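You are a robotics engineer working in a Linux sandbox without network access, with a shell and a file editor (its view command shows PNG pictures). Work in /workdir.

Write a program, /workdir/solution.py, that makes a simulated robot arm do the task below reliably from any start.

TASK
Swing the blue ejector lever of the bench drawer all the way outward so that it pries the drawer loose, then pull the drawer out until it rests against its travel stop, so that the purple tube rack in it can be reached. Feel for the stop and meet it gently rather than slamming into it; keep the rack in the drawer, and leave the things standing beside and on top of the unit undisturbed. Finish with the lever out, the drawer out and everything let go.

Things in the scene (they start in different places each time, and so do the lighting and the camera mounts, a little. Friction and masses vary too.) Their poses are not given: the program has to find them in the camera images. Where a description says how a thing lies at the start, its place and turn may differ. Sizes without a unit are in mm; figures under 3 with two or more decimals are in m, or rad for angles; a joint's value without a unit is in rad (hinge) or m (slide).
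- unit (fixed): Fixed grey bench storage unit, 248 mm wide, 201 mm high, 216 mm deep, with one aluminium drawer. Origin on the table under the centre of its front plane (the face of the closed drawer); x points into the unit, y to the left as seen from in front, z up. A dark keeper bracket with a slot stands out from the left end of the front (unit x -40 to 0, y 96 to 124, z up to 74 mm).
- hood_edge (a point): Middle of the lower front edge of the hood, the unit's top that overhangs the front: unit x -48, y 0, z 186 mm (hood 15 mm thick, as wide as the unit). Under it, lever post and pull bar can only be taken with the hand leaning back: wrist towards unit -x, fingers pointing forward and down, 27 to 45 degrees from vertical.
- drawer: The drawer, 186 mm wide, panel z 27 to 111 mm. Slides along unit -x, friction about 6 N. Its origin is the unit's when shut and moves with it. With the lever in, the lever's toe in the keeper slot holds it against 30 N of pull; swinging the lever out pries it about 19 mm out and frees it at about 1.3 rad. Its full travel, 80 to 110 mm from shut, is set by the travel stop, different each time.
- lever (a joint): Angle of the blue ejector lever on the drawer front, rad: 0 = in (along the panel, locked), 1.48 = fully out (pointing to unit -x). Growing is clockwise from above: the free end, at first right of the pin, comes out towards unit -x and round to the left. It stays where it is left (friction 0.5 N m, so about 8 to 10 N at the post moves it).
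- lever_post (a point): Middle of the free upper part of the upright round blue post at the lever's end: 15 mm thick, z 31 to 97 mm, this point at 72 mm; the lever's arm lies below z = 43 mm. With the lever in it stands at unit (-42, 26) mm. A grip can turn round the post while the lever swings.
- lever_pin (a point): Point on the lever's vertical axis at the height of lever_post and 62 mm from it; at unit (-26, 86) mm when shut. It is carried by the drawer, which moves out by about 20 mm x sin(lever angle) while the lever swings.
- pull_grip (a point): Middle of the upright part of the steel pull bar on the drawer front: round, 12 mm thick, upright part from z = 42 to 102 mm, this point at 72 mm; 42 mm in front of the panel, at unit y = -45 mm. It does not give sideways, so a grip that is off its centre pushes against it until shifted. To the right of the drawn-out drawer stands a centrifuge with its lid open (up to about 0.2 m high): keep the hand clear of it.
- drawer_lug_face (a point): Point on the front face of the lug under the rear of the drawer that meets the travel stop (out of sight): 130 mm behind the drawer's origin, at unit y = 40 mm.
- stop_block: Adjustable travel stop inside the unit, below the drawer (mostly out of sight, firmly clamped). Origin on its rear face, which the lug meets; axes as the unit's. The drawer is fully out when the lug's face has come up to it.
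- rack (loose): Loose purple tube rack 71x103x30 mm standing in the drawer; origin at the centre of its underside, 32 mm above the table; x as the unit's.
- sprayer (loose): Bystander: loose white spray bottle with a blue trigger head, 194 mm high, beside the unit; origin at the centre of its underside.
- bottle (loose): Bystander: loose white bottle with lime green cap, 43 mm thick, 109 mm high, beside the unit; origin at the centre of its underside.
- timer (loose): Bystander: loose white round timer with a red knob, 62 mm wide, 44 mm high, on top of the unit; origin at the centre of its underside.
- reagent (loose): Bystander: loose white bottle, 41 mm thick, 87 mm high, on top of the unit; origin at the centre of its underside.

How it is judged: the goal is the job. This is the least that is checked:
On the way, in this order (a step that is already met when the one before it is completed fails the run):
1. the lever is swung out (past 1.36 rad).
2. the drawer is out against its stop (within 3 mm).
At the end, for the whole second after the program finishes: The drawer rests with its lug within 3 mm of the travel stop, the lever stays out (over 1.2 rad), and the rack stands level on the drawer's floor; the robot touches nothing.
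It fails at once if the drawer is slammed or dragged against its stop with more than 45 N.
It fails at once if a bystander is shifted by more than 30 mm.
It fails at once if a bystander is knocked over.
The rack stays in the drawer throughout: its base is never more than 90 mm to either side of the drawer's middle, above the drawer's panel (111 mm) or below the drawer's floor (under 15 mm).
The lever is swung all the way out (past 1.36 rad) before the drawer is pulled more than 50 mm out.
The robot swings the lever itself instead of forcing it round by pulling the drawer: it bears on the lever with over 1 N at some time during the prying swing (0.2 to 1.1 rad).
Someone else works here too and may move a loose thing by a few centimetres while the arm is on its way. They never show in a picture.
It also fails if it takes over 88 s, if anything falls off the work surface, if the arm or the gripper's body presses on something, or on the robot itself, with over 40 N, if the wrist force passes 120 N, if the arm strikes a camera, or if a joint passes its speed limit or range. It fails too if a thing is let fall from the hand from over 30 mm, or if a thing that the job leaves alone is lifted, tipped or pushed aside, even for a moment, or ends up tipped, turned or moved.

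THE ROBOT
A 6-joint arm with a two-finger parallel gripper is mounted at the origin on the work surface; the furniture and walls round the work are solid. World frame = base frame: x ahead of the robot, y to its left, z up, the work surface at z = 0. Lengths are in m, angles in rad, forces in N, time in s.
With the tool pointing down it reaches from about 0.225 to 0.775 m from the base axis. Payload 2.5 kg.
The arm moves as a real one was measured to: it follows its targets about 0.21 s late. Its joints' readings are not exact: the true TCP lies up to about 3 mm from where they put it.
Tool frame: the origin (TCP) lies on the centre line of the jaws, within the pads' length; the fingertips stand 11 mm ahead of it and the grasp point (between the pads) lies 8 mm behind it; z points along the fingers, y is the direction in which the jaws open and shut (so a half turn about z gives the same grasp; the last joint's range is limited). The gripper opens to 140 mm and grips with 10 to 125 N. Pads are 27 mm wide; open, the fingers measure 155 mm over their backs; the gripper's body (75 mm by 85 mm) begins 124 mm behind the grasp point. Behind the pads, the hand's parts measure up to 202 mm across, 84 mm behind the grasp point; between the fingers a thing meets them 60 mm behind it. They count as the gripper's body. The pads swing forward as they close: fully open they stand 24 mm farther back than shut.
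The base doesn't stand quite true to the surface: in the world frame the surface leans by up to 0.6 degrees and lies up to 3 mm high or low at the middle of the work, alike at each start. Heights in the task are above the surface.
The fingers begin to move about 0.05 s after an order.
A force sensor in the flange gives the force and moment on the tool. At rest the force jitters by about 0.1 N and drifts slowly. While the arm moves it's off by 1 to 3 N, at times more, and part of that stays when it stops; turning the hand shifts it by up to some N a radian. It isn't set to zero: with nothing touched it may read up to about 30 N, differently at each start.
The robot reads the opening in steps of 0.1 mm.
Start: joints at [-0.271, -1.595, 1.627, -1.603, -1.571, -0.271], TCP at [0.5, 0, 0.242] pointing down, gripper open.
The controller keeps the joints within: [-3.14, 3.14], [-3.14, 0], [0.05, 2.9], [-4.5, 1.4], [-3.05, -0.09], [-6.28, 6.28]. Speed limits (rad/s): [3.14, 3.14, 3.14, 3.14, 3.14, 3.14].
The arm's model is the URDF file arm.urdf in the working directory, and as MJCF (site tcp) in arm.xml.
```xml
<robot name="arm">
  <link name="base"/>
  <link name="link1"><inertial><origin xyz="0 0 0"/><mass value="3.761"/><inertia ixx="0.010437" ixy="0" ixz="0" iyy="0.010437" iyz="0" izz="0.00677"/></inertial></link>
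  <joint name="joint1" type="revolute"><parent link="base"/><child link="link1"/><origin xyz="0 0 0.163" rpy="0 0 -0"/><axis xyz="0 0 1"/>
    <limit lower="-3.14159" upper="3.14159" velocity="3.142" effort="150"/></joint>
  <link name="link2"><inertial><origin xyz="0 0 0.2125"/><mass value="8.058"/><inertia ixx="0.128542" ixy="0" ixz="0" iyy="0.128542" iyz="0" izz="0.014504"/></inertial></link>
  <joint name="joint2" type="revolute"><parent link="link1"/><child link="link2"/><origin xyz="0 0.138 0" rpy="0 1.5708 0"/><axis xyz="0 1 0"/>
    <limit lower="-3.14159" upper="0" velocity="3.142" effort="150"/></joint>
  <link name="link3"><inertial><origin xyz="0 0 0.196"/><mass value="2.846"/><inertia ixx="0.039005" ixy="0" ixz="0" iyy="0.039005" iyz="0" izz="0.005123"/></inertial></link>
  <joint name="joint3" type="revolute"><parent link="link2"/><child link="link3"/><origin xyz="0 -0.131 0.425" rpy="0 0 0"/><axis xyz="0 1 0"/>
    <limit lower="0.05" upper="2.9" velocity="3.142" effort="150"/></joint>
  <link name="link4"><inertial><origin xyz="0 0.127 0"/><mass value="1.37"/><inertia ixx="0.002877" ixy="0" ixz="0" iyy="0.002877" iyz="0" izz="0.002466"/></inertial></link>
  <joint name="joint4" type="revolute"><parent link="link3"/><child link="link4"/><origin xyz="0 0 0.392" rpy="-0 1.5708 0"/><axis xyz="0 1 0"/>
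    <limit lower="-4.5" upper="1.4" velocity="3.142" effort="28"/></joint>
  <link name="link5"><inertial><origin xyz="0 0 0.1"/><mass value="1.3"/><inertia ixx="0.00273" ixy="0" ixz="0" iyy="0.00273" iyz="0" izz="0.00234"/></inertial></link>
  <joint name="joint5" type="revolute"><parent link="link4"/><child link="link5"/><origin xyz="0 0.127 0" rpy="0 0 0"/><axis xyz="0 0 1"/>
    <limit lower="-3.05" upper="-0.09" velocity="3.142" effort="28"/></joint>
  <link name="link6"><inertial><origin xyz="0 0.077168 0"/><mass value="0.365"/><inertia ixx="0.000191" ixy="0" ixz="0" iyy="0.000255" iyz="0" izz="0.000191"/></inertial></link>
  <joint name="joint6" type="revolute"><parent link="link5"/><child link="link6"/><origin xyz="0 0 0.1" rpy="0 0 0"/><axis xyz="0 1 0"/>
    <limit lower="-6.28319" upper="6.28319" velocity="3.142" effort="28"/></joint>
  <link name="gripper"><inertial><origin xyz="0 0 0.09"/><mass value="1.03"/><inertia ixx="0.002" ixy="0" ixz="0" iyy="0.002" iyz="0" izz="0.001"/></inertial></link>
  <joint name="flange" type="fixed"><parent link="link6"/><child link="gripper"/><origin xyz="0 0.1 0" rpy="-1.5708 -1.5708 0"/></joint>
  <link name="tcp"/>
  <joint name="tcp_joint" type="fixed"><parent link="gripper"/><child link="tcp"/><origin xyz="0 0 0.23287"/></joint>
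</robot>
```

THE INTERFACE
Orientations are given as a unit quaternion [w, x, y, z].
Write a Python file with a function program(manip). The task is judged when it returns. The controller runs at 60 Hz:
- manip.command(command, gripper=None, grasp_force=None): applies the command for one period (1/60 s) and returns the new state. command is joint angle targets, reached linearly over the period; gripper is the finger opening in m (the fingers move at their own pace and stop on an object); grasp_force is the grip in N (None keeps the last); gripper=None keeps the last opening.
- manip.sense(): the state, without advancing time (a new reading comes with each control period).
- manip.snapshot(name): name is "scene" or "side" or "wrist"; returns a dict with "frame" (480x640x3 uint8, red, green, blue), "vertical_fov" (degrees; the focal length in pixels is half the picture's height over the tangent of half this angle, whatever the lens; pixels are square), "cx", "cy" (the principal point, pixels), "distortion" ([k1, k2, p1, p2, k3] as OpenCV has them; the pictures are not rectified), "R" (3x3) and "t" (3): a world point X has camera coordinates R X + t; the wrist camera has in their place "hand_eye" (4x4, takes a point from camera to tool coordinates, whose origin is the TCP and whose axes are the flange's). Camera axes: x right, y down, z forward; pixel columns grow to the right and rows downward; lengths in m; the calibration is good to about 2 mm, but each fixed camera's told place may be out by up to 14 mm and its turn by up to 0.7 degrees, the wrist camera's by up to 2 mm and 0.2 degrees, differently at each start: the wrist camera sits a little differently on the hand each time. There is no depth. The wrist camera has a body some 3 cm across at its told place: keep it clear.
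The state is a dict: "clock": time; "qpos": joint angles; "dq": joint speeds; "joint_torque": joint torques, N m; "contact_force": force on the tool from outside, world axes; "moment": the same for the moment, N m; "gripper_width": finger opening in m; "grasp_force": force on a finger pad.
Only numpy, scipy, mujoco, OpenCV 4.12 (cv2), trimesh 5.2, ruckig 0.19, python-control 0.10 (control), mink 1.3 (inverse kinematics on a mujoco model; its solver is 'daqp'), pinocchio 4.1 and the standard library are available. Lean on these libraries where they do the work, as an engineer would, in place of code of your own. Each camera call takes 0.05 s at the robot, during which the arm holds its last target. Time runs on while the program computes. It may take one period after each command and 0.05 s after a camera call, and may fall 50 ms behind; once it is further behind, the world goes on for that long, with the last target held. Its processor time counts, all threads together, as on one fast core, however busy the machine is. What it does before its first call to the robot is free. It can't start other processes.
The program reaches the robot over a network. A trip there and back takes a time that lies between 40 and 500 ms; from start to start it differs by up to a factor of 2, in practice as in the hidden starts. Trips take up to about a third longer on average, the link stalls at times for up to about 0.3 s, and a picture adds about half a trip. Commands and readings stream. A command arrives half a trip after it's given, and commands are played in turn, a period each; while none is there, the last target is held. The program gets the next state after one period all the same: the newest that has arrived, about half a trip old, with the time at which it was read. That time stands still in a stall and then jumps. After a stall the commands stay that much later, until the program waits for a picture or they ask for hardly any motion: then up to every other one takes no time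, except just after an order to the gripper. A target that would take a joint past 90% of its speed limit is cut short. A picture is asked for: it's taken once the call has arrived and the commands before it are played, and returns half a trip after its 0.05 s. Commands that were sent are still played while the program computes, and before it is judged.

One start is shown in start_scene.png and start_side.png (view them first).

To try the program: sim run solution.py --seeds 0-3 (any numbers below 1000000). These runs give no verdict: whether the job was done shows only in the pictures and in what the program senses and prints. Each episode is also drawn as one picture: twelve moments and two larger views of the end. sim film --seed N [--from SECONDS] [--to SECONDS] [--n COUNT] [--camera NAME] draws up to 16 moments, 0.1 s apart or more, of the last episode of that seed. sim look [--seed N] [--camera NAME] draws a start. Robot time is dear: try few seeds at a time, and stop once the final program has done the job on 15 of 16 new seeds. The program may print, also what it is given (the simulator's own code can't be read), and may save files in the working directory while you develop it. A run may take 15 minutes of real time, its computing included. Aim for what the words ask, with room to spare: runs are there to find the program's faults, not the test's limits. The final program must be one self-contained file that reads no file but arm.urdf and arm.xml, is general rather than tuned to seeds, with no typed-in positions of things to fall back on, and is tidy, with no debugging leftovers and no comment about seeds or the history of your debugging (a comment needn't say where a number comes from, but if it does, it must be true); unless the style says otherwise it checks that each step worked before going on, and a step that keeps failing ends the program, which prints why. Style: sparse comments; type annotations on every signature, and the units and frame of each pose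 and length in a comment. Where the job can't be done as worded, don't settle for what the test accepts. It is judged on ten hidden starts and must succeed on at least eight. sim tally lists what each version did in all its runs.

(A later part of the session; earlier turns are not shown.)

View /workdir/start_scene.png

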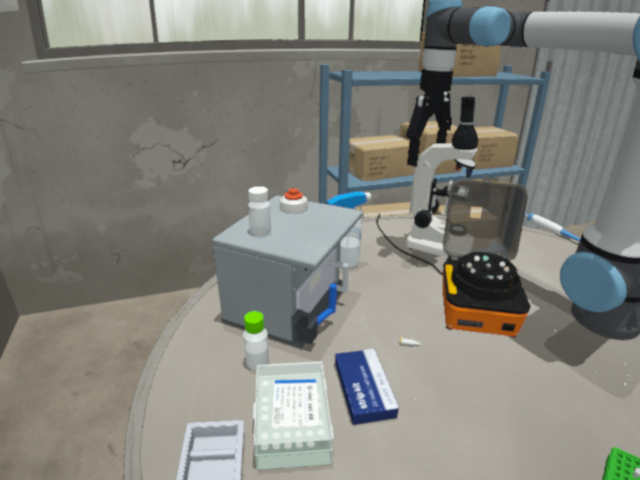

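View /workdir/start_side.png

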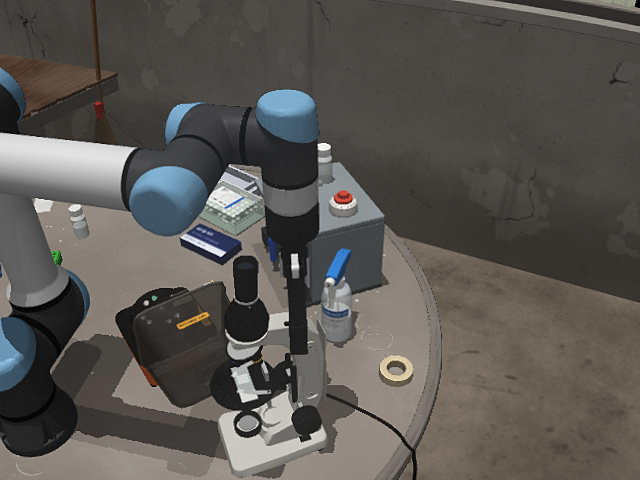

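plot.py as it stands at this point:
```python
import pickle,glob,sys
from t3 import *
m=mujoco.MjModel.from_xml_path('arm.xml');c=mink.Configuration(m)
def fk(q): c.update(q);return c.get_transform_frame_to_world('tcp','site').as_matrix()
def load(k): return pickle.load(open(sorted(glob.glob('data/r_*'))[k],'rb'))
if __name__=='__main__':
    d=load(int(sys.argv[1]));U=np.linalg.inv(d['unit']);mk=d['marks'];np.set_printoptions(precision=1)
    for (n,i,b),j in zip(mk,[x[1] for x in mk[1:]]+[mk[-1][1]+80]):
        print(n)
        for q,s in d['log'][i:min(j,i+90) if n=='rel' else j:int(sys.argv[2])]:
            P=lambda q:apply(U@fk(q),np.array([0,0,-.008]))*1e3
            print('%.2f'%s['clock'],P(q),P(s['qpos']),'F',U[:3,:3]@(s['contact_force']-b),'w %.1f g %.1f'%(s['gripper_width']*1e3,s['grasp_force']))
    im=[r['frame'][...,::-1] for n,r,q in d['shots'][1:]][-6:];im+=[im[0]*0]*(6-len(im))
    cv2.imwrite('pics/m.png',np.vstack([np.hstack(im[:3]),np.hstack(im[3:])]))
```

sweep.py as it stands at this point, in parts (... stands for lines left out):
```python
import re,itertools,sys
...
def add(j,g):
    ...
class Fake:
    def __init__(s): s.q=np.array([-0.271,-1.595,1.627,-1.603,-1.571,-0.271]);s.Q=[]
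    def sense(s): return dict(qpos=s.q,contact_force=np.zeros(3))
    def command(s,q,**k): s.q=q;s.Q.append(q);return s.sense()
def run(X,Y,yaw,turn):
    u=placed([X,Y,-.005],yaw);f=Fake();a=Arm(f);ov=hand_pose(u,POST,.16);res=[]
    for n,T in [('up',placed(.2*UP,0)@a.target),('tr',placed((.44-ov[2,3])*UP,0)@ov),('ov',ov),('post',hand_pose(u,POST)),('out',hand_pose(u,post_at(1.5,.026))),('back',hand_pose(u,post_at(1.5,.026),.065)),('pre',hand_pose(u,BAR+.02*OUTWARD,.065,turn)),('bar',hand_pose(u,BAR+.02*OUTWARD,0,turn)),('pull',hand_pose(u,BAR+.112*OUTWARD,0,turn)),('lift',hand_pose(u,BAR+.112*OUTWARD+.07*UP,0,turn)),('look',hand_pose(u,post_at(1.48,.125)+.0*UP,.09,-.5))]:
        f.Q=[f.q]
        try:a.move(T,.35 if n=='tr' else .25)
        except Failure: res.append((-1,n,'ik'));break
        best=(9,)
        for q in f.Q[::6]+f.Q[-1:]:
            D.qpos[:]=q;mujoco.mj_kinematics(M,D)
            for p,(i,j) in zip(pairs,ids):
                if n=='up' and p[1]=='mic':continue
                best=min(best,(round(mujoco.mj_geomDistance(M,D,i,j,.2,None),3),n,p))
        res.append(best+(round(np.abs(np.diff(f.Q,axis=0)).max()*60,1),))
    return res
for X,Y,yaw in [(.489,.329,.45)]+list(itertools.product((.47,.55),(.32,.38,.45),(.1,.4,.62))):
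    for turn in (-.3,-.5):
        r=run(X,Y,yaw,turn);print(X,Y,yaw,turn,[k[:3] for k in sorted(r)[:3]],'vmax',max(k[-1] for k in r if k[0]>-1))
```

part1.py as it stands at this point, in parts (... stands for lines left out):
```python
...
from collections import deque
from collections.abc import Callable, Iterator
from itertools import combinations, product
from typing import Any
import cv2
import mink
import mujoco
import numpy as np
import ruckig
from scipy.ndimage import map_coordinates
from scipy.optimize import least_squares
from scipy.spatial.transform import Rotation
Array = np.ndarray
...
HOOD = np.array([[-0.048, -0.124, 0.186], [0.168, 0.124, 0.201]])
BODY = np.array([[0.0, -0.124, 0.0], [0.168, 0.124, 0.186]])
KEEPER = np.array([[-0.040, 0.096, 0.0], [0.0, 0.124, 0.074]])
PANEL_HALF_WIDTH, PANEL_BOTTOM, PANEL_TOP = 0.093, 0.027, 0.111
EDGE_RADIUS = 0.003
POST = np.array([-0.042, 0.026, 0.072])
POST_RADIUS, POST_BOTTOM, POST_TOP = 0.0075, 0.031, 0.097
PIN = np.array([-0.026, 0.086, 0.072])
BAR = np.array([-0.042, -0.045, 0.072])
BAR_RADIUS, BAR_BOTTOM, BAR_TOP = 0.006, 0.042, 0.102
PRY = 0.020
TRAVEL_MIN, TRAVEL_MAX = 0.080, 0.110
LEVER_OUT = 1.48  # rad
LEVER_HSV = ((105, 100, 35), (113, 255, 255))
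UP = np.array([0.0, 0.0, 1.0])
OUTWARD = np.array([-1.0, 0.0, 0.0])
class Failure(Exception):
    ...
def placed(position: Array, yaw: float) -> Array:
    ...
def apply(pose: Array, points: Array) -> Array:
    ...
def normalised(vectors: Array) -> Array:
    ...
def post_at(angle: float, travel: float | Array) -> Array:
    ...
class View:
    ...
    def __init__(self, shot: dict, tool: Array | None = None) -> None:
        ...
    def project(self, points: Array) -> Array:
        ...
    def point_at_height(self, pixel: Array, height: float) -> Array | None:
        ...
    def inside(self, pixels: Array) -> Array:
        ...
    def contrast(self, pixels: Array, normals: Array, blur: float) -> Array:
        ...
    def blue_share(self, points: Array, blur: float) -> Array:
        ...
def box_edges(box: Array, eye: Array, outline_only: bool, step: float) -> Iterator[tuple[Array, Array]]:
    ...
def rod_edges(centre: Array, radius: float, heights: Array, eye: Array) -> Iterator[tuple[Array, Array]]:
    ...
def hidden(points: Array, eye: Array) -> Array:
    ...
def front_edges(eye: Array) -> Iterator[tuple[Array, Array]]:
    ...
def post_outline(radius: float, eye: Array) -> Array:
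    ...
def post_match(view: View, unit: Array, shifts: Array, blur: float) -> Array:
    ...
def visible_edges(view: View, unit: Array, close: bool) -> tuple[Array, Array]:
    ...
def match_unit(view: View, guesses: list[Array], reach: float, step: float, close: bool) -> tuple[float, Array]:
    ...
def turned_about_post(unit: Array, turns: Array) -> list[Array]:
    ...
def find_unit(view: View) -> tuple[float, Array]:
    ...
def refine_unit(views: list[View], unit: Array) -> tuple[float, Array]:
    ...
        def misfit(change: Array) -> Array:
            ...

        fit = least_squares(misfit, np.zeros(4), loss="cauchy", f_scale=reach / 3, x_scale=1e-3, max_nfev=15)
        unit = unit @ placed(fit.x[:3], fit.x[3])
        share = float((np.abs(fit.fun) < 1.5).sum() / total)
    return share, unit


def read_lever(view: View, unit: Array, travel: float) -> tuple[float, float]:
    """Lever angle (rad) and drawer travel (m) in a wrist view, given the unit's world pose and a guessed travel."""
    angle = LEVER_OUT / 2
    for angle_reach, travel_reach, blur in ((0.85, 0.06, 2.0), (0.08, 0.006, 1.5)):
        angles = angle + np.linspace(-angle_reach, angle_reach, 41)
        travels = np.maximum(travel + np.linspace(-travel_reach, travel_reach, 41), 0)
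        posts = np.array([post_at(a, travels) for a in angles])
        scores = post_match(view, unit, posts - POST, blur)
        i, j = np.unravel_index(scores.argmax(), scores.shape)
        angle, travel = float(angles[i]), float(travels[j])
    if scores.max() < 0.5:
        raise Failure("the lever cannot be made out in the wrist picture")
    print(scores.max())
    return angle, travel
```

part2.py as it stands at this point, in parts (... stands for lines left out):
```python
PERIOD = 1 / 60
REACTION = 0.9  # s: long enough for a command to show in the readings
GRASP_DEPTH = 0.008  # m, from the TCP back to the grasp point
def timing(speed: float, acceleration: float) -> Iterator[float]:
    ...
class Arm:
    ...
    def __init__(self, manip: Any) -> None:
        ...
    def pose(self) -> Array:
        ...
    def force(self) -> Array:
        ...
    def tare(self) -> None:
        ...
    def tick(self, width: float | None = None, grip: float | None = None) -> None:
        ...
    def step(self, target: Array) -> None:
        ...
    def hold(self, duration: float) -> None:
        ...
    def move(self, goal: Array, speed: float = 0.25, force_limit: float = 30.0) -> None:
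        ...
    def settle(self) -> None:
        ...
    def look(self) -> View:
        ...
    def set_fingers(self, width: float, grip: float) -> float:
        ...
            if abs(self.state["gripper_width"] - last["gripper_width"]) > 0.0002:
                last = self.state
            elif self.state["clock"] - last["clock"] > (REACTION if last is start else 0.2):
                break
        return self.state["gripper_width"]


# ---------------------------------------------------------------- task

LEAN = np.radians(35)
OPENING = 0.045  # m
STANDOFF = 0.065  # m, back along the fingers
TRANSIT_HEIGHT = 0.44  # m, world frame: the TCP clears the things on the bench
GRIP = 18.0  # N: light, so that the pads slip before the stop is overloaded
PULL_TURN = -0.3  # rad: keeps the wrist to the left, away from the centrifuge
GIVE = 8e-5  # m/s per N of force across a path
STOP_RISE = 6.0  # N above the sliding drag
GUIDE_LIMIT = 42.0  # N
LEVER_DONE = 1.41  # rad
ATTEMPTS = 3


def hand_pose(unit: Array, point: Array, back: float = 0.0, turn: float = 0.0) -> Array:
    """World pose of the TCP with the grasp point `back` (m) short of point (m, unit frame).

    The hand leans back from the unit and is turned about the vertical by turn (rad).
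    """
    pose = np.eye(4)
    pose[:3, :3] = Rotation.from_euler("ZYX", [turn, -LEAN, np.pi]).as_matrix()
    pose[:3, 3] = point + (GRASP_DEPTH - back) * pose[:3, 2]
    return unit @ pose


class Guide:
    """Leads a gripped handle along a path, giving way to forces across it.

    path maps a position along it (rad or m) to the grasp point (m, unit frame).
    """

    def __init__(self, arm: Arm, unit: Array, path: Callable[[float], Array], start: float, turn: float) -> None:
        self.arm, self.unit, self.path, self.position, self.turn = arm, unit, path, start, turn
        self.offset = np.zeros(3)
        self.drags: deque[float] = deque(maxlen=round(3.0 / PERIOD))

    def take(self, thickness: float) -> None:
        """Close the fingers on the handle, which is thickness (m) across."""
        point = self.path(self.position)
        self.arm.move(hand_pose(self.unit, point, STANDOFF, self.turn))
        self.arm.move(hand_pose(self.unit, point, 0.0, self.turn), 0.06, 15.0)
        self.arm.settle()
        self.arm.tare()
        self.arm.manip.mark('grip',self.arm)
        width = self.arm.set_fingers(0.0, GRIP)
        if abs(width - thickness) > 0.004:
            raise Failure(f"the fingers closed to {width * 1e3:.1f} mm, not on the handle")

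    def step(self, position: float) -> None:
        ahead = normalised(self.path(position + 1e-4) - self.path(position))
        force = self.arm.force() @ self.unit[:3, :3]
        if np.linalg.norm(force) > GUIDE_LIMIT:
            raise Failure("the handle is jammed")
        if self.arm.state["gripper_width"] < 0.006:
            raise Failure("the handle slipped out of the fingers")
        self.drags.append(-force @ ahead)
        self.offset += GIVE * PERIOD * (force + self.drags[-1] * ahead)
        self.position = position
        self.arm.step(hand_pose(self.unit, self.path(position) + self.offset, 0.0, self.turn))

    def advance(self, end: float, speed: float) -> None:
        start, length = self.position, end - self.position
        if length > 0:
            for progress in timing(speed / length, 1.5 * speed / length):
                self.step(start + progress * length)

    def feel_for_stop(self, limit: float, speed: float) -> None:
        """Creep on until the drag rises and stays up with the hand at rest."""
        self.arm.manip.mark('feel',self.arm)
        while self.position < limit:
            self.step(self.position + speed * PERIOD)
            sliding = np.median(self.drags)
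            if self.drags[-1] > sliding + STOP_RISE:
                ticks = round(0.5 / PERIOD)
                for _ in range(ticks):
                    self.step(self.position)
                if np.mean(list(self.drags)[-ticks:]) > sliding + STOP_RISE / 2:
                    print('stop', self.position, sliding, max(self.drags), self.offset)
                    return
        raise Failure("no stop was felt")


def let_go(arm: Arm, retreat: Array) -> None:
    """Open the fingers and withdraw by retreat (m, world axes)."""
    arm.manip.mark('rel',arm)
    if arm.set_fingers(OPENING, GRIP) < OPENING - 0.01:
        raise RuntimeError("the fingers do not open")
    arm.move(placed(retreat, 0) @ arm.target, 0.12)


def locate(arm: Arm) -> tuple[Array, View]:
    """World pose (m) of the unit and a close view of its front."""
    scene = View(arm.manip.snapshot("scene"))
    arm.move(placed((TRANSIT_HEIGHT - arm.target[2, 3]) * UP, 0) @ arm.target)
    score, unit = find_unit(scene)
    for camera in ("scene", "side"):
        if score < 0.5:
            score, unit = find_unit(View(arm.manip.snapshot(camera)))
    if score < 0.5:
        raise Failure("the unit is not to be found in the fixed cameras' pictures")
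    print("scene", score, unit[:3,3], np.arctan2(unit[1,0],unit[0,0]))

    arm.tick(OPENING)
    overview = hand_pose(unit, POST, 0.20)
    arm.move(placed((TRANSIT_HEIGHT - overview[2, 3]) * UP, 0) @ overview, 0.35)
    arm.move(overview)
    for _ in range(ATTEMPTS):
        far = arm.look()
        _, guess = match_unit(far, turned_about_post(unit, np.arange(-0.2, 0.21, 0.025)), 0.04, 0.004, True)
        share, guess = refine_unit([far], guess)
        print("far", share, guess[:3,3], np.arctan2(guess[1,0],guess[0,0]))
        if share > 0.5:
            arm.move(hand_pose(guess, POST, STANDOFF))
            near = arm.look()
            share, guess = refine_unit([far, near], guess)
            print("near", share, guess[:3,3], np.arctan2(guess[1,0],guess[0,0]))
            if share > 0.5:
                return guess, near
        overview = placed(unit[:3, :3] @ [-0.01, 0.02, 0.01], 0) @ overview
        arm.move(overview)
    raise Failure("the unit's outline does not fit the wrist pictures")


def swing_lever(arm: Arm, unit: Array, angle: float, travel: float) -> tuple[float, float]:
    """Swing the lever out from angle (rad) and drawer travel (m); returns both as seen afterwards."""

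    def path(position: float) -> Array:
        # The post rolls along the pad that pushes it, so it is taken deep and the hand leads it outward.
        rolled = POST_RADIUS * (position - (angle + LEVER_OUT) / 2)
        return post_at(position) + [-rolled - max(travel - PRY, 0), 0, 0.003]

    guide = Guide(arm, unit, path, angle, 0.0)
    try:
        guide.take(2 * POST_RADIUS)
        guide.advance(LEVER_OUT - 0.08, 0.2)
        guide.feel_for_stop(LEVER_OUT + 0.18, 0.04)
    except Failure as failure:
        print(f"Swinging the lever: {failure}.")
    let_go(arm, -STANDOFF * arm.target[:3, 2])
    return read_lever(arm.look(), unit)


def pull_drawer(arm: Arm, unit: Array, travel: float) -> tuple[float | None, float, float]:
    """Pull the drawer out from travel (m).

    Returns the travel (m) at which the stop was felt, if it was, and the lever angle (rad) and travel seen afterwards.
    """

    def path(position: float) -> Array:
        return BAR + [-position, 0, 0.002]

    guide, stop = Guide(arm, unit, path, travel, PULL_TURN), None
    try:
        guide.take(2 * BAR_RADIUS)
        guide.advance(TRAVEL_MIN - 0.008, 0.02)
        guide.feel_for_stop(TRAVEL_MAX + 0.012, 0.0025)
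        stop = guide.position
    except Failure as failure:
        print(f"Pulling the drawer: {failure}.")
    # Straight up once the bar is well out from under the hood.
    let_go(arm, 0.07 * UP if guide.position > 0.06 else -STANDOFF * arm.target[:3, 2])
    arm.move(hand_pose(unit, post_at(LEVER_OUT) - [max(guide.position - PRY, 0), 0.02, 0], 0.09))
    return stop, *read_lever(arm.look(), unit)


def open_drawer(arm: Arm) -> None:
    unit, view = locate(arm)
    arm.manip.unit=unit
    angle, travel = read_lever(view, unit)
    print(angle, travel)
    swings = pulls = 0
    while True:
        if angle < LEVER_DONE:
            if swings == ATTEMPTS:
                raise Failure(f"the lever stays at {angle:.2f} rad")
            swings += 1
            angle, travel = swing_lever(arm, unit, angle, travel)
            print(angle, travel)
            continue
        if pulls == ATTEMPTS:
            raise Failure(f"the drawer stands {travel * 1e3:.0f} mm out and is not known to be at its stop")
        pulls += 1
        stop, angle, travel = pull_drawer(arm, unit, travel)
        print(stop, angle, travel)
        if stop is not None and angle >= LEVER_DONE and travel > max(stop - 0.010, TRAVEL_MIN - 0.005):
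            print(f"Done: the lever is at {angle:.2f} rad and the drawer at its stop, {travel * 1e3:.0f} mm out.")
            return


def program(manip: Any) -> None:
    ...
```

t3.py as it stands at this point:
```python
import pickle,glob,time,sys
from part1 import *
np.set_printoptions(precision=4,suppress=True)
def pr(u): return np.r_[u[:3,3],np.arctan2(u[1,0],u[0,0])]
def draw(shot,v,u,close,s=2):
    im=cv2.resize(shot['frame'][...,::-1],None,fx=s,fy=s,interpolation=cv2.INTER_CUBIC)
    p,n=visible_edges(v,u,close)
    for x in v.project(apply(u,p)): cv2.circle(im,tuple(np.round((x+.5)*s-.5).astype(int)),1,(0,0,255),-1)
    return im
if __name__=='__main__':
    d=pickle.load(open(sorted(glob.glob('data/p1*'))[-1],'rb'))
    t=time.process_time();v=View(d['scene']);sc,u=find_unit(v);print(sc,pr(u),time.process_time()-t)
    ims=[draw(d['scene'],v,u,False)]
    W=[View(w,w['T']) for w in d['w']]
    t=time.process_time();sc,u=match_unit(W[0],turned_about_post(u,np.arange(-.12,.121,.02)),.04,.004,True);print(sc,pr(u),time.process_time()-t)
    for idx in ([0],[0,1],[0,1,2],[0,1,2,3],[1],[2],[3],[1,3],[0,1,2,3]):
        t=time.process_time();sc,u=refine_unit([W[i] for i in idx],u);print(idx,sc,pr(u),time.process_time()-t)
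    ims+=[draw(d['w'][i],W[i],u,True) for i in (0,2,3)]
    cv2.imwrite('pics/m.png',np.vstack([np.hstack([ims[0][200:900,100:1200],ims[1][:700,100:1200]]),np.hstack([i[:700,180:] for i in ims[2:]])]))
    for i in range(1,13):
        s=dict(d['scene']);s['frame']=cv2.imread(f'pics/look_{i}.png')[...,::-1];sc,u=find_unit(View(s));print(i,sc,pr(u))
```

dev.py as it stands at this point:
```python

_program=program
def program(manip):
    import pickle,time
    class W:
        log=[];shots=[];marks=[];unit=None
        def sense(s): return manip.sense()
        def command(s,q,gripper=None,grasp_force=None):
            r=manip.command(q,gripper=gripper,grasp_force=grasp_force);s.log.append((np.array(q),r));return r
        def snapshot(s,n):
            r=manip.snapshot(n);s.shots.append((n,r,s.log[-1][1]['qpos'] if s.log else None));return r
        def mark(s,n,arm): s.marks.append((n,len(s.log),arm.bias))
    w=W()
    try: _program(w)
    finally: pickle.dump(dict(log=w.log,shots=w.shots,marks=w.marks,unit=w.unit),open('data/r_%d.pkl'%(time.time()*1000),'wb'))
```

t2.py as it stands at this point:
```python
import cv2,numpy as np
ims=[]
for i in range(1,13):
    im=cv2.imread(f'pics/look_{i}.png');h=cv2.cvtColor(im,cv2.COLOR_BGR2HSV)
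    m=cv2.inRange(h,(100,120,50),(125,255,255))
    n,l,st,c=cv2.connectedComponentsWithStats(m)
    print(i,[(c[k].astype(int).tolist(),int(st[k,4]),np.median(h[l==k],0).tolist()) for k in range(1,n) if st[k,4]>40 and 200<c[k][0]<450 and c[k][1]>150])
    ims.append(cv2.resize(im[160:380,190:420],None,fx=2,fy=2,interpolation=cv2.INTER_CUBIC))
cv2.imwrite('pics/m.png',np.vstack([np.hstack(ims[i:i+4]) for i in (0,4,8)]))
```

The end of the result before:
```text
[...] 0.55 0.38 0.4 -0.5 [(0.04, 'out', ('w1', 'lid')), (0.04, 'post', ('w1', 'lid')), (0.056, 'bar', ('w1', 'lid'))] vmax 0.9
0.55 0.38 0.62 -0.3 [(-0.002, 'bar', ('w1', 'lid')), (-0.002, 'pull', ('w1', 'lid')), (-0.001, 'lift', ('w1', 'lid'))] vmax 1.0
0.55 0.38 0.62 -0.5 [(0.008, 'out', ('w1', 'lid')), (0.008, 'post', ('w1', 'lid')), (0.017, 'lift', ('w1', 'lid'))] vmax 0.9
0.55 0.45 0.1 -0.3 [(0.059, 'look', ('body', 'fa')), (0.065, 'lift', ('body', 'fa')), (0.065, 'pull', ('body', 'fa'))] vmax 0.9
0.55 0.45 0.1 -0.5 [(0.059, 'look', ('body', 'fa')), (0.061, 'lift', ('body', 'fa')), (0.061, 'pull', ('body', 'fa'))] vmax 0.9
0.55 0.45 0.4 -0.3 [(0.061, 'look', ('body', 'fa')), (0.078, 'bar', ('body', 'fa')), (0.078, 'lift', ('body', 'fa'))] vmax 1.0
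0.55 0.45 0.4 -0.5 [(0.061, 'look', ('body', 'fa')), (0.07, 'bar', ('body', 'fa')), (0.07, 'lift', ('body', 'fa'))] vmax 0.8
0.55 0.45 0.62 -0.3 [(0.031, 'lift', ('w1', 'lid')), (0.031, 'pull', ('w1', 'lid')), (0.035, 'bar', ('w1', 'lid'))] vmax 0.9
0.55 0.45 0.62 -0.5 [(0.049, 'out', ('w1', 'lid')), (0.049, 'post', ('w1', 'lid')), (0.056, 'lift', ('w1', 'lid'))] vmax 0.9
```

```bash
cd /workdir; python - <<'E'
s=open('sweep.py').read()
s=s.replace("def run(X,Y,yaw,turn):","def run(X,Y,yaw,turn,pt):")
s=s.replace("POST,.16)","POST,.18,pt)").replace("hand_pose(u,POST))","hand_pose(u,POST+.003*UP,0,pt))").replace("post_at(1.5,.026)))","post_at(1.5,.026),0,pt))").replace("post_at(1.5,.026),.065)","post_at(1.5,.026),.065,pt)").replace("BAR+","BAR+.003*UP+").replace("post_at(1.48,.125)+.0*UP,.09,-.5","post_at(1.48,.132),.12,turn").replace(".07*UP",".09*UP")
s=s[:s.index("for X,Y,yaw in")]+'''
for le,turn,pt in ((31,-.35,0),(30,-.35,-.15),(30,-.45,-.15)):
  LEAN=np.radians(le);print(le,turn,pt)
  for X,Y,yaw in [(.489,.329,.45),(.47,.32,.1),(.47,.32,.4),(.47,.32,.62),(.55,.32,.4),(.55,.32,.62),(.55,.38,.62)]:
    r=run(X,Y,yaw,turn,pt);print(X,Y,yaw,[k[:3] for k in sorted(r)[:4]],'vmax',max(k[-1] for k in r if k[0]>-1))
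'''
open('sweep.py','w').write(s)
E
python sweep.py
```

```text
31 -0.35 0
0.489 0.329 0.45 [(0.027, 'lift', ('fi', 'cb')), (0.027, 'pull', ('fi', 'cb')), (0.031, 'bar', ('w1', 'lid')), (0.036, 'out', ('w1', 'lid'))] vmax 1.0
0.47 0.32 0.1 [(-0.006, 'lift', ('fi', 'rot')), (-0.006, 'pull', ('fi', 'rot')), (0.047, 'look', ('fi', 'rot')), (0.06, 'bar', ('kn', 'rot'))] vmax 1.1
0.47 0.32 0.4 [(0.008, 'lift', ('fi', 'cb')), (0.008, 'pull', ('fi', 'cb')), (0.034, 'look', ('fi', 'rot')), (0.038, 'bar', ('w1', 'lid'))] vmax 1.0
0.47 0.32 0.62 [(0.002, 'lift', ('fi', 'lid')), (0.002, 'pull', ('fi', 'lid')), (0.017, 'bar', ('w1', 'lid')), (0.023, 'out', ('w1', 'lid'))] vmax 1.1
0.55 0.32 0.4 [(0.018, 'bar', ('w1', 'lid')), (0.018, 'pull', ('w1', 'lid')), (0.021, 'out', ('w1', 'lid')), (0.021, 'post', ('w1', 'lid'))] vmax 0.9
0.55 0.32 0.62 [(0.009, 'bar', ('w1', 'lid')), (0.009, 'pull', ('w1', 'lid')), (0.012, 'out', ('w1', 'lid')), (0.012, 'post', ('w1', 'lid'))] vmax 0.8
0.55 0.38 0.62 [(0.017, 'bar', ('w1', 'lid')), (0.017, 'lift', ('w1', 'lid')), (0.017, 'pull', ('w1', 'lid')), (0.024, 'out', ('w1', 'lid'))] vmax 0.8
30 -0.35 -0.15
0.489 0.329 0.45 [(0.028, 'lift', ('fi', 'cb')), (0.028, 'pull', ('fi', 'cb')), (0.033, 'bar', ('w1', 'lid')), (0.039, 'look', ('fi', 'rot'))] vmax 0.9
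0.47 0.32 0.1 [(-0.005, 'lift', ('fi', 'rot')), (-0.005, 'pull', ('fi', 'rot')), (0.047, 'look', ('fi', 'rot')), (0.061, 'bar', ('kn', 'rot'))] vmax 1.2
0.47 0.32 0.4 [(0.008, 'lift', ('fi', 'cb')), (0.008, 'pull', ('fi', 'cb')), (0.034, 'look', ('fi', 'rot')), (0.04, 'bar', ('w1', 'lid'))] vmax 1.0
0.47 0.32 0.62 [(0.002, 'lift', ('fi', 'lid')), (0.002, 'pull', ('fi', 'lid')), (0.02, 'bar', ('w1', 'lid')), (0.03, 'look', ('fi', 'lid'))] vmax 1.1
0.55 0.32 0.4 [(0.021, 'bar', ('w1', 'lid')), (0.021, 'pull', ('w1', 'lid')), (0.028, 'lift', ('kn', 'lid')), (0.035, 'out', ('w1', 'lid'))] vmax 0.8
0.55 0.32 0.62 [(0.014, 'bar', ('w1', 'lid')), (0.014, 'pull', ('w1', 'lid')), (0.017, 'lift', ('w1', 'lid')), (0.018, 'out', ('w1', 'lid'))] vmax 0.8
0.55 0.38 0.62 [(0.02, 'pull', ('w1', 'lid')), (0.021, 'bar', ('w1', 'lid')), (0.021, 'lift', ('w1', 'lid')), (0.039, 'out', ('w1', 'lid'))] vmax 0.8
30 -0.45 -0.15
0.489 0.329 0.45 [(0.026, 'lift', ('fi', 'cb')), (0.026, 'pull', ('fi', 'cb')), (0.04, 'look', ('fi', 'rot')), (0.041, 'bar', ('w1', 'lid'))] vmax 0.9
0.47 0.32 0.1 [(-0.005, 'lift', ('fi', 'rot')), (-0.005, 'pull', ('fi', 'rot')), (0.046, 'look', ('fi', 'rot')), (0.061, 'bar', ('kn', 'rot'))] vmax 1.2
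0.47 0.32 0.4 [(0.006, 'lift', ('fi', 'cb')), (0.006, 'pull', ('fi', 'cb')), (0.034, 'look', ('fi', 'rot')), (0.048, 'bar', ('w1', 'lid'))] vmax 1.0
0.47 0.32 0.62 [(0.006, 'lift', ('fi', 'lid')), (0.006, 'pull', ('fi', 'lid')), (0.025, 'bar', ('w1', 'lid')), (0.032, 'look', ('fi', 'rot'))] vmax 1.1
0.55 0.32 0.4 [(0.027, 'bar', ('w1', 'lid')), (0.027, 'pull', ('w1', 'lid')), (0.031, 'lift', ('kn', 'lid')), (0.035, 'out', ('w1', 'lid'))] vmax 0.8
0.55 0.32 0.62 [(0.014, 'bar', ('w1', 'lid')), (0.014, 'pull', ('w1', 'lid')), (0.015, 'lift', ('w1', 'lid')), (0.018, 'out', ('w1', 'lid'))] vmax 0.8
0.55 0.38 0.62 [(0.026, 'lift', ('w1', 'lid')), (0.026, 'pull', ('w1', 'lid')), (0.027, 'bar', ('w1', 'lid')), (0.039, 'out', ('w1', 'lid'))] vmax 0.8
```

```bash
cd /workdir; python - <<'E'
import re
s=open('part1.py').read().replace("    print(scores.max())\n","")
p=open('part2.py').read()
p=p[:p.index("# ---------------------------------------------------------------- task")]
p+='''# ---------------------------------------------------------------- task

LEAN = np.radians(30)
PULL_TURN = -0.35  # rad: keeps the wrist to the left, away from the centrifuge
OPENING, BAR_RELEASE = 0.045, 0.032  # m
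STANDOFF = 0.065  # m, back along the fingers
GRIP_RAISE = 0.003 * UP  # m: keeps the fingertips above the lever's arm and the bar's lower leg
TRANSIT_HEIGHT = 0.44  # m, world frame: the TCP clears the things on the bench
GRIP = 17.0  # N: light, so that the pads slip before a stop is overloaded
GIVE = 8e-5  # m/s per N of force across a path
LEVER_DRAG, DRAWER_DRAG = 9.0, 6.0  # N
STOP_RISE = 6.0  # N above the sliding drag
JAM_FORCE = 42.0  # N
LEVER_DONE = 1.41  # rad
ATTEMPTS = 3


def hand_pose(unit: Array, point: Array, back: float = 0.0, turn: float = 0.0) -> Array:
    """World pose of the TCP with the grasp point `back` (m) short of point (m, unit frame).

    unit is the unit's world pose. The hand leans back from it and is turned about the vertical by turn (rad).
    """
    pose = np.eye(4)
    pose[:3, :3] = Rotation.from_euler("ZYX", [turn, -LEAN, np.pi]).as_matrix()
    pose[:3, 3] = point + (GRASP_DEPTH - back) * pose[:3, 2]
    return unit @ pose


class Guide:
    """Leads a gripped handle along a path, giving way to forces across it."""

    def __init__(self, arm: Arm, unit: Array, path: Callable[[float], Array], start: float, turn: float) -> None:
        """unit: world pose. path: from a position along it (rad or m) to the grasp point (m, unit frame)."""
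        self.arm, self.unit, self.path, self.position, self.turn = arm, unit, path, start, turn
        self.offset = np.zeros(3)  # m, unit frame
        self.drags: deque[float] = deque(maxlen=round(3.0 / PERIOD))

    def take(self, thickness: float) -> None:
        """Close the fingers on the handle, which is thickness (m) across."""
        point = self.path(self.position)
        self.arm.tick(OPENING)
        self.arm.move(hand_pose(self.unit, point, STANDOFF, self.turn))
        self.arm.move(hand_pose(self.unit, point, 0.0, self.turn), 0.06, 15.0)
        self.arm.settle()
        self.arm.tare()
        width = self.arm.set_fingers(0.0, GRIP)
        if abs(width - thickness) > 0.004:
            raise Failure(f"the fingers closed to {width * 1e3:.1f} mm, not on the handle")

    def step(self, position: float) -> None:
        ahead = normalised(self.path(position + 1e-4) - self.path(position))
        force = self.arm.force() @ self.unit[:3, :3]
        if np.linalg.norm(force) > JAM_FORCE:
            raise Failure("the handle is jammed")
        if self.arm.state["gripper_width"] < 0.006:
            raise Failure("the handle slipped out of the fingers")
        self.drags.append(-force @ ahead)
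        self.offset += GIVE * PERIOD * (force + self.drags[-1] * ahead)
        self.position = position
        self.arm.step(hand_pose(self.unit, self.path(position) + self.offset, 0.0, self.turn))

    def advance(self, end: float, speed: float) -> None:
        """Go on to position end (rad or m) at speed (the same per s)."""
        start, length = self.position, end - self.position
        if length > 0:
            for progress in timing(speed / length, 1.5 * speed / length):
                self.step(start + progress * length)

    def feel_for_stop(self, limit: float, speed: float, least_drag: float) -> None:
        """Creep towards limit (rad or m) until the drag (N) rises and stays up with the hand at rest."""
        while self.position < limit:
            self.step(self.position + speed * PERIOD)
            sliding = max(np.median(self.drags), least_drag)
            if self.drags[-1] > sliding + STOP_RISE:
                ticks = round(0.5 / PERIOD)
                for _ in range(ticks):
                    self.step(self.position)
                if np.mean(list(self.drags)[-ticks:]) > sliding + STOP_RISE / 2:
                    return
        raise Failure("no stop was felt")

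    def let_go(self, width: float, retreat: Array) -> None:
        """Open the fingers to width (m) and withdraw by retreat (m, world axes)."""
        if self.arm.set_fingers(width, GRIP) < width - 0.005:
            raise Failure("the fingers do not open")
        self.arm.move(placed(retreat, 0) @ self.arm.target, 0.12)


def locate(arm: Arm) -> tuple[Array, View]:
    """World pose (m) of the unit, and a close view of its front."""
    scene = View(arm.manip.snapshot("scene"))
    arm.move(placed((TRANSIT_HEIGHT - arm.target[2, 3]) * UP, 0) @ arm.target)
    score, rough = find_unit(scene)
    for camera in ("scene", "side"):
        if score < 0.45:
            score, rough = find_unit(View(arm.manip.snapshot(camera)))
    if score < 0.45:
        raise Failure("the unit is not to be found in the fixed cameras' pictures")

    arm.tick(OPENING)
    overview = hand_pose(rough, POST + 0.03 * OUTWARD, 0.17)
    arm.move(placed((TRANSIT_HEIGHT - overview[2, 3]) * UP, 0) @ overview, 0.35)
    for attempt in range(ATTEMPTS):
        arm.move(placed(rough[:3, :3] @ [0, 0.02 * attempt, 0.01 * attempt], 0) @ overview)
        far = arm.look()
        _, unit = match_unit(far, turned_about_post(rough, np.arange(-0.2, 0.21, 0.025)), 0.04, 0.004, True)
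        share, unit = refine_unit([far], unit)
        if share > 0.6:
            arm.move(hand_pose(unit, POST + 0.01 * OUTWARD, STANDOFF))
            near = arm.look()
            share, unit = refine_unit([far, near], unit)
            if share > 0.6:
                return unit, near
    raise Failure("the unit's outline does not fit the wrist pictures")


def swing_lever(arm: Arm, unit: Array, angle: float, travel: float) -> tuple[float, float]:
    """Swing the lever out from angle (rad) and drawer travel (m); returns both as seen afterwards."""

    def path(position: float) -> Array:
        # The post rolls along the pad that pushes it, so it is taken deep and the hand leads it outward.
        rolled = POST_RADIUS * (position - (angle + LEVER_OUT) / 2)
        pried = PRY * (np.sin(position) - np.sin(angle))
        return post_at(position, travel + pried + rolled) + GRIP_RAISE

    guide = Guide(arm, unit, path, angle, 0.0)
    try:
        guide.take(2 * POST_RADIUS)
        guide.advance(LEVER_OUT - 0.06, 0.2)
        guide.feel_for_stop(LEVER_OUT + 0.18, 0.04, LEVER_DRAG)
    except Failure as failure:
        print(f"Swinging the lever: {failure}.")
    guide.let_go(OPENING, -STANDOFF * arm.target[:3, 2] + unit[:3, :3] @ (0.01 * OUTWARD))
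    return read_lever(arm.look(), unit, max(travel, PRY))


def pull_drawer(arm: Arm, unit: Array, travel: float) -> tuple[bool, float, float]:
    """Pull the drawer out from travel (m).

    Returns whether it is at its stop, and the lever angle (rad) and travel (m) as seen afterwards.
    """

    def path(position: float) -> Array:
        return BAR + position * OUTWARD + GRIP_RAISE

    guide, felt = Guide(arm, unit, path, travel, PULL_TURN), False
    try:
        guide.take(2 * BAR_RADIUS)
        guide.advance(TRAVEL_MIN - 0.007, 0.02)
        guide.feel_for_stop(TRAVEL_MAX + 0.012, 0.002, DRAWER_DRAG)
        felt = True
    except Failure as failure:
        print(f"Pulling the drawer: {failure}.")
    clear_of_hood = guide.position > 0.06
    guide.let_go(BAR_RELEASE, 0.10 * UP if clear_of_hood else -STANDOFF * arm.target[:3, 2])
    arm.tick(OPENING)
    arm.move(hand_pose(unit, post_at(LEVER_OUT, guide.position + 0.025), 0.12, PULL_TURN))
    angle, travel = read_lever(arm.look(), unit, guide.position - 0.04)
    return felt and travel > max(guide.position - 0.010, TRAVEL_MIN - 0.006), angle, travel


def open_drawer(arm: Arm) -> None:
    unit, view = locate(arm)
    angle, travel = read_lever(view, unit, 0.0)
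    swings, pulls, at_stop = 0, 0, False
    while not at_stop or angle < LEVER_DONE:
        if angle < LEVER_DONE:
            if swings == ATTEMPTS:
                raise Failure(f"the lever stays at {angle:.2f} rad")
            angle, travel = swing_lever(arm, unit, angle, travel)
            swings, at_stop = swings + 1, False
        else:
            if pulls == ATTEMPTS:
                raise Failure(f"the drawer is {travel * 1e3:.0f} mm out and not known to be at its stop")
            at_stop, angle, travel = pull_drawer(arm, unit, travel)
            pulls += 1
    print(f"Done: the lever is at {angle:.2f} rad and the drawer at its stop, {travel * 1e3:.0f} mm out.")


def program(manip: Any) -> None:
    try:
        open_drawer(Arm(manip))
    except Failure as failure:
        print(f"Stopped: {failure}.")
'''
open('solution.py','w').write(s+p)
E
cat > dev.py <<'E'

_program=program
def program(manip):
    import pickle,time
    np.set_printoptions(precision=4,suppress=True)
    class W:
        log=[];shots=[];marks=[];unit=None
        def sense(s): return manip.sense()
        def command(s,q,gripper=None,grasp_force=None):
            r=manip.command(q,gripper=gripper,grasp_force=grasp_force);s.log.append((np.array(q),r));return r
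        def snapshot(s,n):
            r=manip.snapshot(n);s.shots.append((n,r,s.log[-1][1]['qpos'] if s.log else None));return r
    w=W();G=globals()
    def wrap(n,fmt):
        f=G[n]
        def g(*a): r=f(*a);print(n,fmt(r));return r
        G[n]=g
    fu=lambda r:'%.2f %s'%(r[0],np.r_[r[1][:3,3],np.arctan2(r[1][1,0],r[1][0,0])])
    wrap('find_unit',fu);wrap('refine_unit',fu);wrap('read_lever',np.array)
    def wm(n):
        f=getattr(Guide,n)
        def g(s,*a):
            w.unit=s.unit;i=len(w.log);w.marks.append(('rel' if n=='let_go' else n,i,s.arm.bias));b=s.arm.force()+s.arm.bias
            try: return f(s,*a)
            finally:
                F=np.array([r['contact_force'] for q,r in w.log[i:]]or[b])-s.arm.bias
                print('  ',n,'t %.1f pos %.4f peak %.1f w %.1f'%(s.arm.state['clock'],s.position,np.linalg.norm(F,axis=1).max(),s.arm.state['gripper_width']*1e3),'drag %.1f'%np.median(s.drags or [0]),(s.offset*1e3).round(1))
        setattr(Guide,n,g)
    for n in('take','advance','feel_for_stop','let_go'):wm(n)
    try: _program(w)
    finally: pickle.dump(dict(log=w.log,shots=w.shots,marks=w.marks,unit=w.unit),open('data/r_%d.pkl'%(time.time()*1000),'wb'))
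E
cat solution.py dev.py > try.py; sim run try.py --seeds 9-12
cat > shots.py <<'E'
from plot import *
rows=[np.hstack([cv2.resize(r['frame'][...,::-1],None,fx=.75,fy=.75) for r in [x[1] for x in load(k)['shots'][1:]][-4:]]) for k in range(-int(sys.argv[1]),0)]
cv2.imwrite('pics/m.png',np.vstack(rows))
E
sed -i 's/^from part1 import/from solution import/' t3.py; python shots.py 4
```

View /workdir/pics/m.png

```text
seed 9: ran (51.77 s, 1.25 s of it while the program computed)
  peaks (forces smoothed over 0.04 s; joint_speed as a share of its limit): {'wrist_N': 23.58, 'joint_speed': 0.25}
  printed:
    find_unit 0.85 [ 0.5325  0.3916 -0.      0.4731]
    refine_unit 0.92 [ 0.5335  0.3905 -0.0041  0.4972]
    refine_unit 0.88 [ 0.5335  0.3902 -0.0036  0.4964]
    read_lever [-0.0035  0.    ]
       take t 13.3 pos -0.0035 peak 18.6 w 14.0 drag 0.0 [0. 0. 0.]
       advance t 21.3 pos 1.4200 peak 17.0 w 14.0 drag 11.7 [ 1.   1.8 -0.5]
       feel_for_stop t 25.1 pos 1.5527 peak 23.1 w 14.0 drag 11.4 [1.3 1.8 0.3]
       let_go t 26.6 pos 1.5527 peak 23.0 w 45.0 drag 11.4 [1.3 1.8 0.3]
    read_lever [1.392 0.   ]
       take t 31.2 pos 1.3920 peak 14.6 w 14.2 drag 0.0 [0. 0. 0.]
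       advance t 32.0 pos 1.4200 peak 10.3 w 14.2 drag -9.3 [-0.1 -0.   0.2]
       feel_for_stop t 36.6 pos 1.5813 peak 23.9 w 14.2 drag 12.7 [-0.2  0.   0.6]
       let_go t 38.0 pos 1.5813 peak 23.9 w 45.0 drag 12.7 [-0.2  0.   0.6]
    read_lever [1.4    0.0021]
       take t 42.5 pos 1.4000 peak 17.0 w 14.2 drag 0.0 [0. 0. 0.]
       advance t 43.2 pos 1.4200 peak 9.9 w 14.2 drag -8.8 [-0.1 -0.   0.2]
       feel_for_stop t 47.7 pos 1.5800 peak 23.7 w 14.2 drag 12.8 [-0.2  0.   0.6]
       let_go t 49.1 pos 1.5800 peak 23.6 w 45.0 drag 12.8 [-0.2  0.   0.6]
    read_lever [1.4    0.0003]
    Stopped: the lever stays at 1.40 rad.
seed 10: ran (58.29 s, 1.32 s of it while the program computed)
  peaks (forces smoothed over 0.04 s; joint_speed as a share of its limit): {'wrist_N': 34.38, 'joint_speed': 0.3}
  printed:
    find_unit 0.78 [ 0.5097  0.3864 -0.      0.2771]
    refine_unit 0.95 [ 0.5016  0.3911 -0.0058  0.3033]
    refine_unit 0.89 [ 0.5017  0.3907 -0.0056  0.3028]
    read_lever [-0.0075  0.0003]
       take t 13.2 pos -0.0075 peak 6.7 w 14.2 drag 0.0 [0. 0. 0.]
       advance t 21.2 pos 1.4200 peak 12.9 w 14.0 drag 11.0 [ 0.5  0.1 -0.4]
       feel_for_stop t 24.6 pos 1.5373 peak 23.9 w 14.0 drag 11.4 [0.9 0.1 0.4]
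       let_go t 26.0 pos 1.5373 peak 23.5 w 45.0 drag 11.4 [0.9 0.1 0.4]
    read_lever [1.4745 0.0191]
       take t 31.1 pos 0.0191 peak 2.9 w 11.1 drag 0.0 [0. 0. 0.]
       advance t 34.6 pos 0.0730 peak 8.7 w 11.1 drag 6.4 [ 0.   0.3 -0.5]
       feel_for_stop t 52.6 pos 0.1080 peak 35.0 w 11.1 drag 6.5 [ 0.   0.3 -1.1]
       let_go t 54.2 pos 0.1080 peak 34.2 w 32.0 drag 6.5 [ 0.   0.3 -1.1]
    read_lever [1.4825 0.1058]
    Done: the lever is at 1.48 rad and the drawer at its stop, 106 mm out.
seed 11: ran (48.88 s, 1.27 s of it while the program computed)
  peaks (forces smoothed over 0.04 s; joint_speed as a share of its limit): {'wrist_N': 38.5, 'joint_speed': 0.29}
  printed:
    find_unit 0.74 [ 0.4882  0.3099 -0.      0.2393]
    refine_unit 0.95 [ 0.4875  0.3147 -0.006   0.2185]
    refine_unit 0.89 [ 0.4872  0.3145 -0.0055  0.2167]
    read_lever [0.0005 0.    ]
       take t 13.8 pos 0.0005 peak 29.0 w 14.0 drag 0.0 [0. 0. 0.]
       advance t 21.7 pos 1.4200 peak 18.3 w 14.0 drag 11.9 [ 0.8  1.6 -0.1]
       feel_for_stop t 25.5 pos 1.5507 peak 25.5 w 14.0 drag 11.8 [1.1 1.7 0.8]
       let_go t 27.0 pos 1.5507 peak 25.4 w 45.0 drag 11.8 [1.1 1.7 0.8]
    read_lever [1.4665 0.0176]
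       take t 32.5 pos 0.0176 peak 35.2 w 11.1 drag 0.0 [0. 0. 0.]
       advance t 36.1 pos 0.0730 peak 18.6 w 11.1 drag 6.1 [ 0.   2.5 -0.5]
       feel_for_stop t 42.8 pos 0.0854 peak 39.1 w 11.1 drag 6.2 [ 0.   2.5 -1.1]
       let_go t 44.5 pos 0.0854 peak 39.2 w 32.0 drag 6.2 [ 0.   2.5 -1.1]
    read_lever [1.4785 0.0853]
    Done: the lever is at 1.48 rad and the drawer at its stop, 85 mm out.
seed 12: ran (47.3 s, 1.2 s of it while the program computed)
  peaks (forces smoothed over 0.04 s; joint_speed as a share of its limit): {'wrist_N': 34.73, 'joint_speed': 0.25}
  printed:
    find_unit 0.84 [ 0.5358  0.3255 -0.      0.5861]
    refine_unit 0.94 [ 0.525   0.3364 -0.0037  0.56  ]
    refine_unit 0.87 [ 0.5247  0.3358 -0.0026  0.5595]
    read_lever [0.015 0.   ]
       take t 13.2 pos 0.0150 peak 5.7 w 14.2 drag 0.0 [0. 0. 0.]
       advance t 21.1 pos 1.4200 peak 12.9 w 14.0 drag 11.1 [ 0.5  0.  -0.7]
       feel_for_stop t 25.0 pos 1.5560 peak 23.0 w 14.0 drag 11.2 [ 0.7  0.1 -0. ]
       let_go t 26.4 pos 1.5560 peak 22.9 w 45.0 drag 11.2 [ 0.7  0.1 -0. ]
    read_lever [1.4585 0.0176]
       take t 31.7 pos 0.0176 peak 24.1 w 11.1 drag 0.0 [0. 0. 0.]
       advance t 35.3 pos 0.0730 peak 8.4 w 11.1 drag 6.6 [ 0.   0.6 -0.5]
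       feel_for_stop t 41.5 pos 0.0843 peak 35.7 w 11.1 drag 6.4 [ 0.   0.6 -1.1]
       let_go t 43.1 pos 0.0843 peak 35.0 w 32.0 drag 6.4 [ 0.   0.6 -1.1]
    read_lever [1.485 0.083]
    Done: the lever is at 1.48 rad and the drawer at its stop, 83 mm out.
seed 9 drawn, picture: /workdir/pics/film_9_9.png
seed 10 drawn, picture: /workdir/pics/film_9_10.png
seed 11 drawn, picture: /workdir/pics/film_9_11.png
seed 12 drawn, picture: /workdir/pics/film_9_12.png
4 run
```

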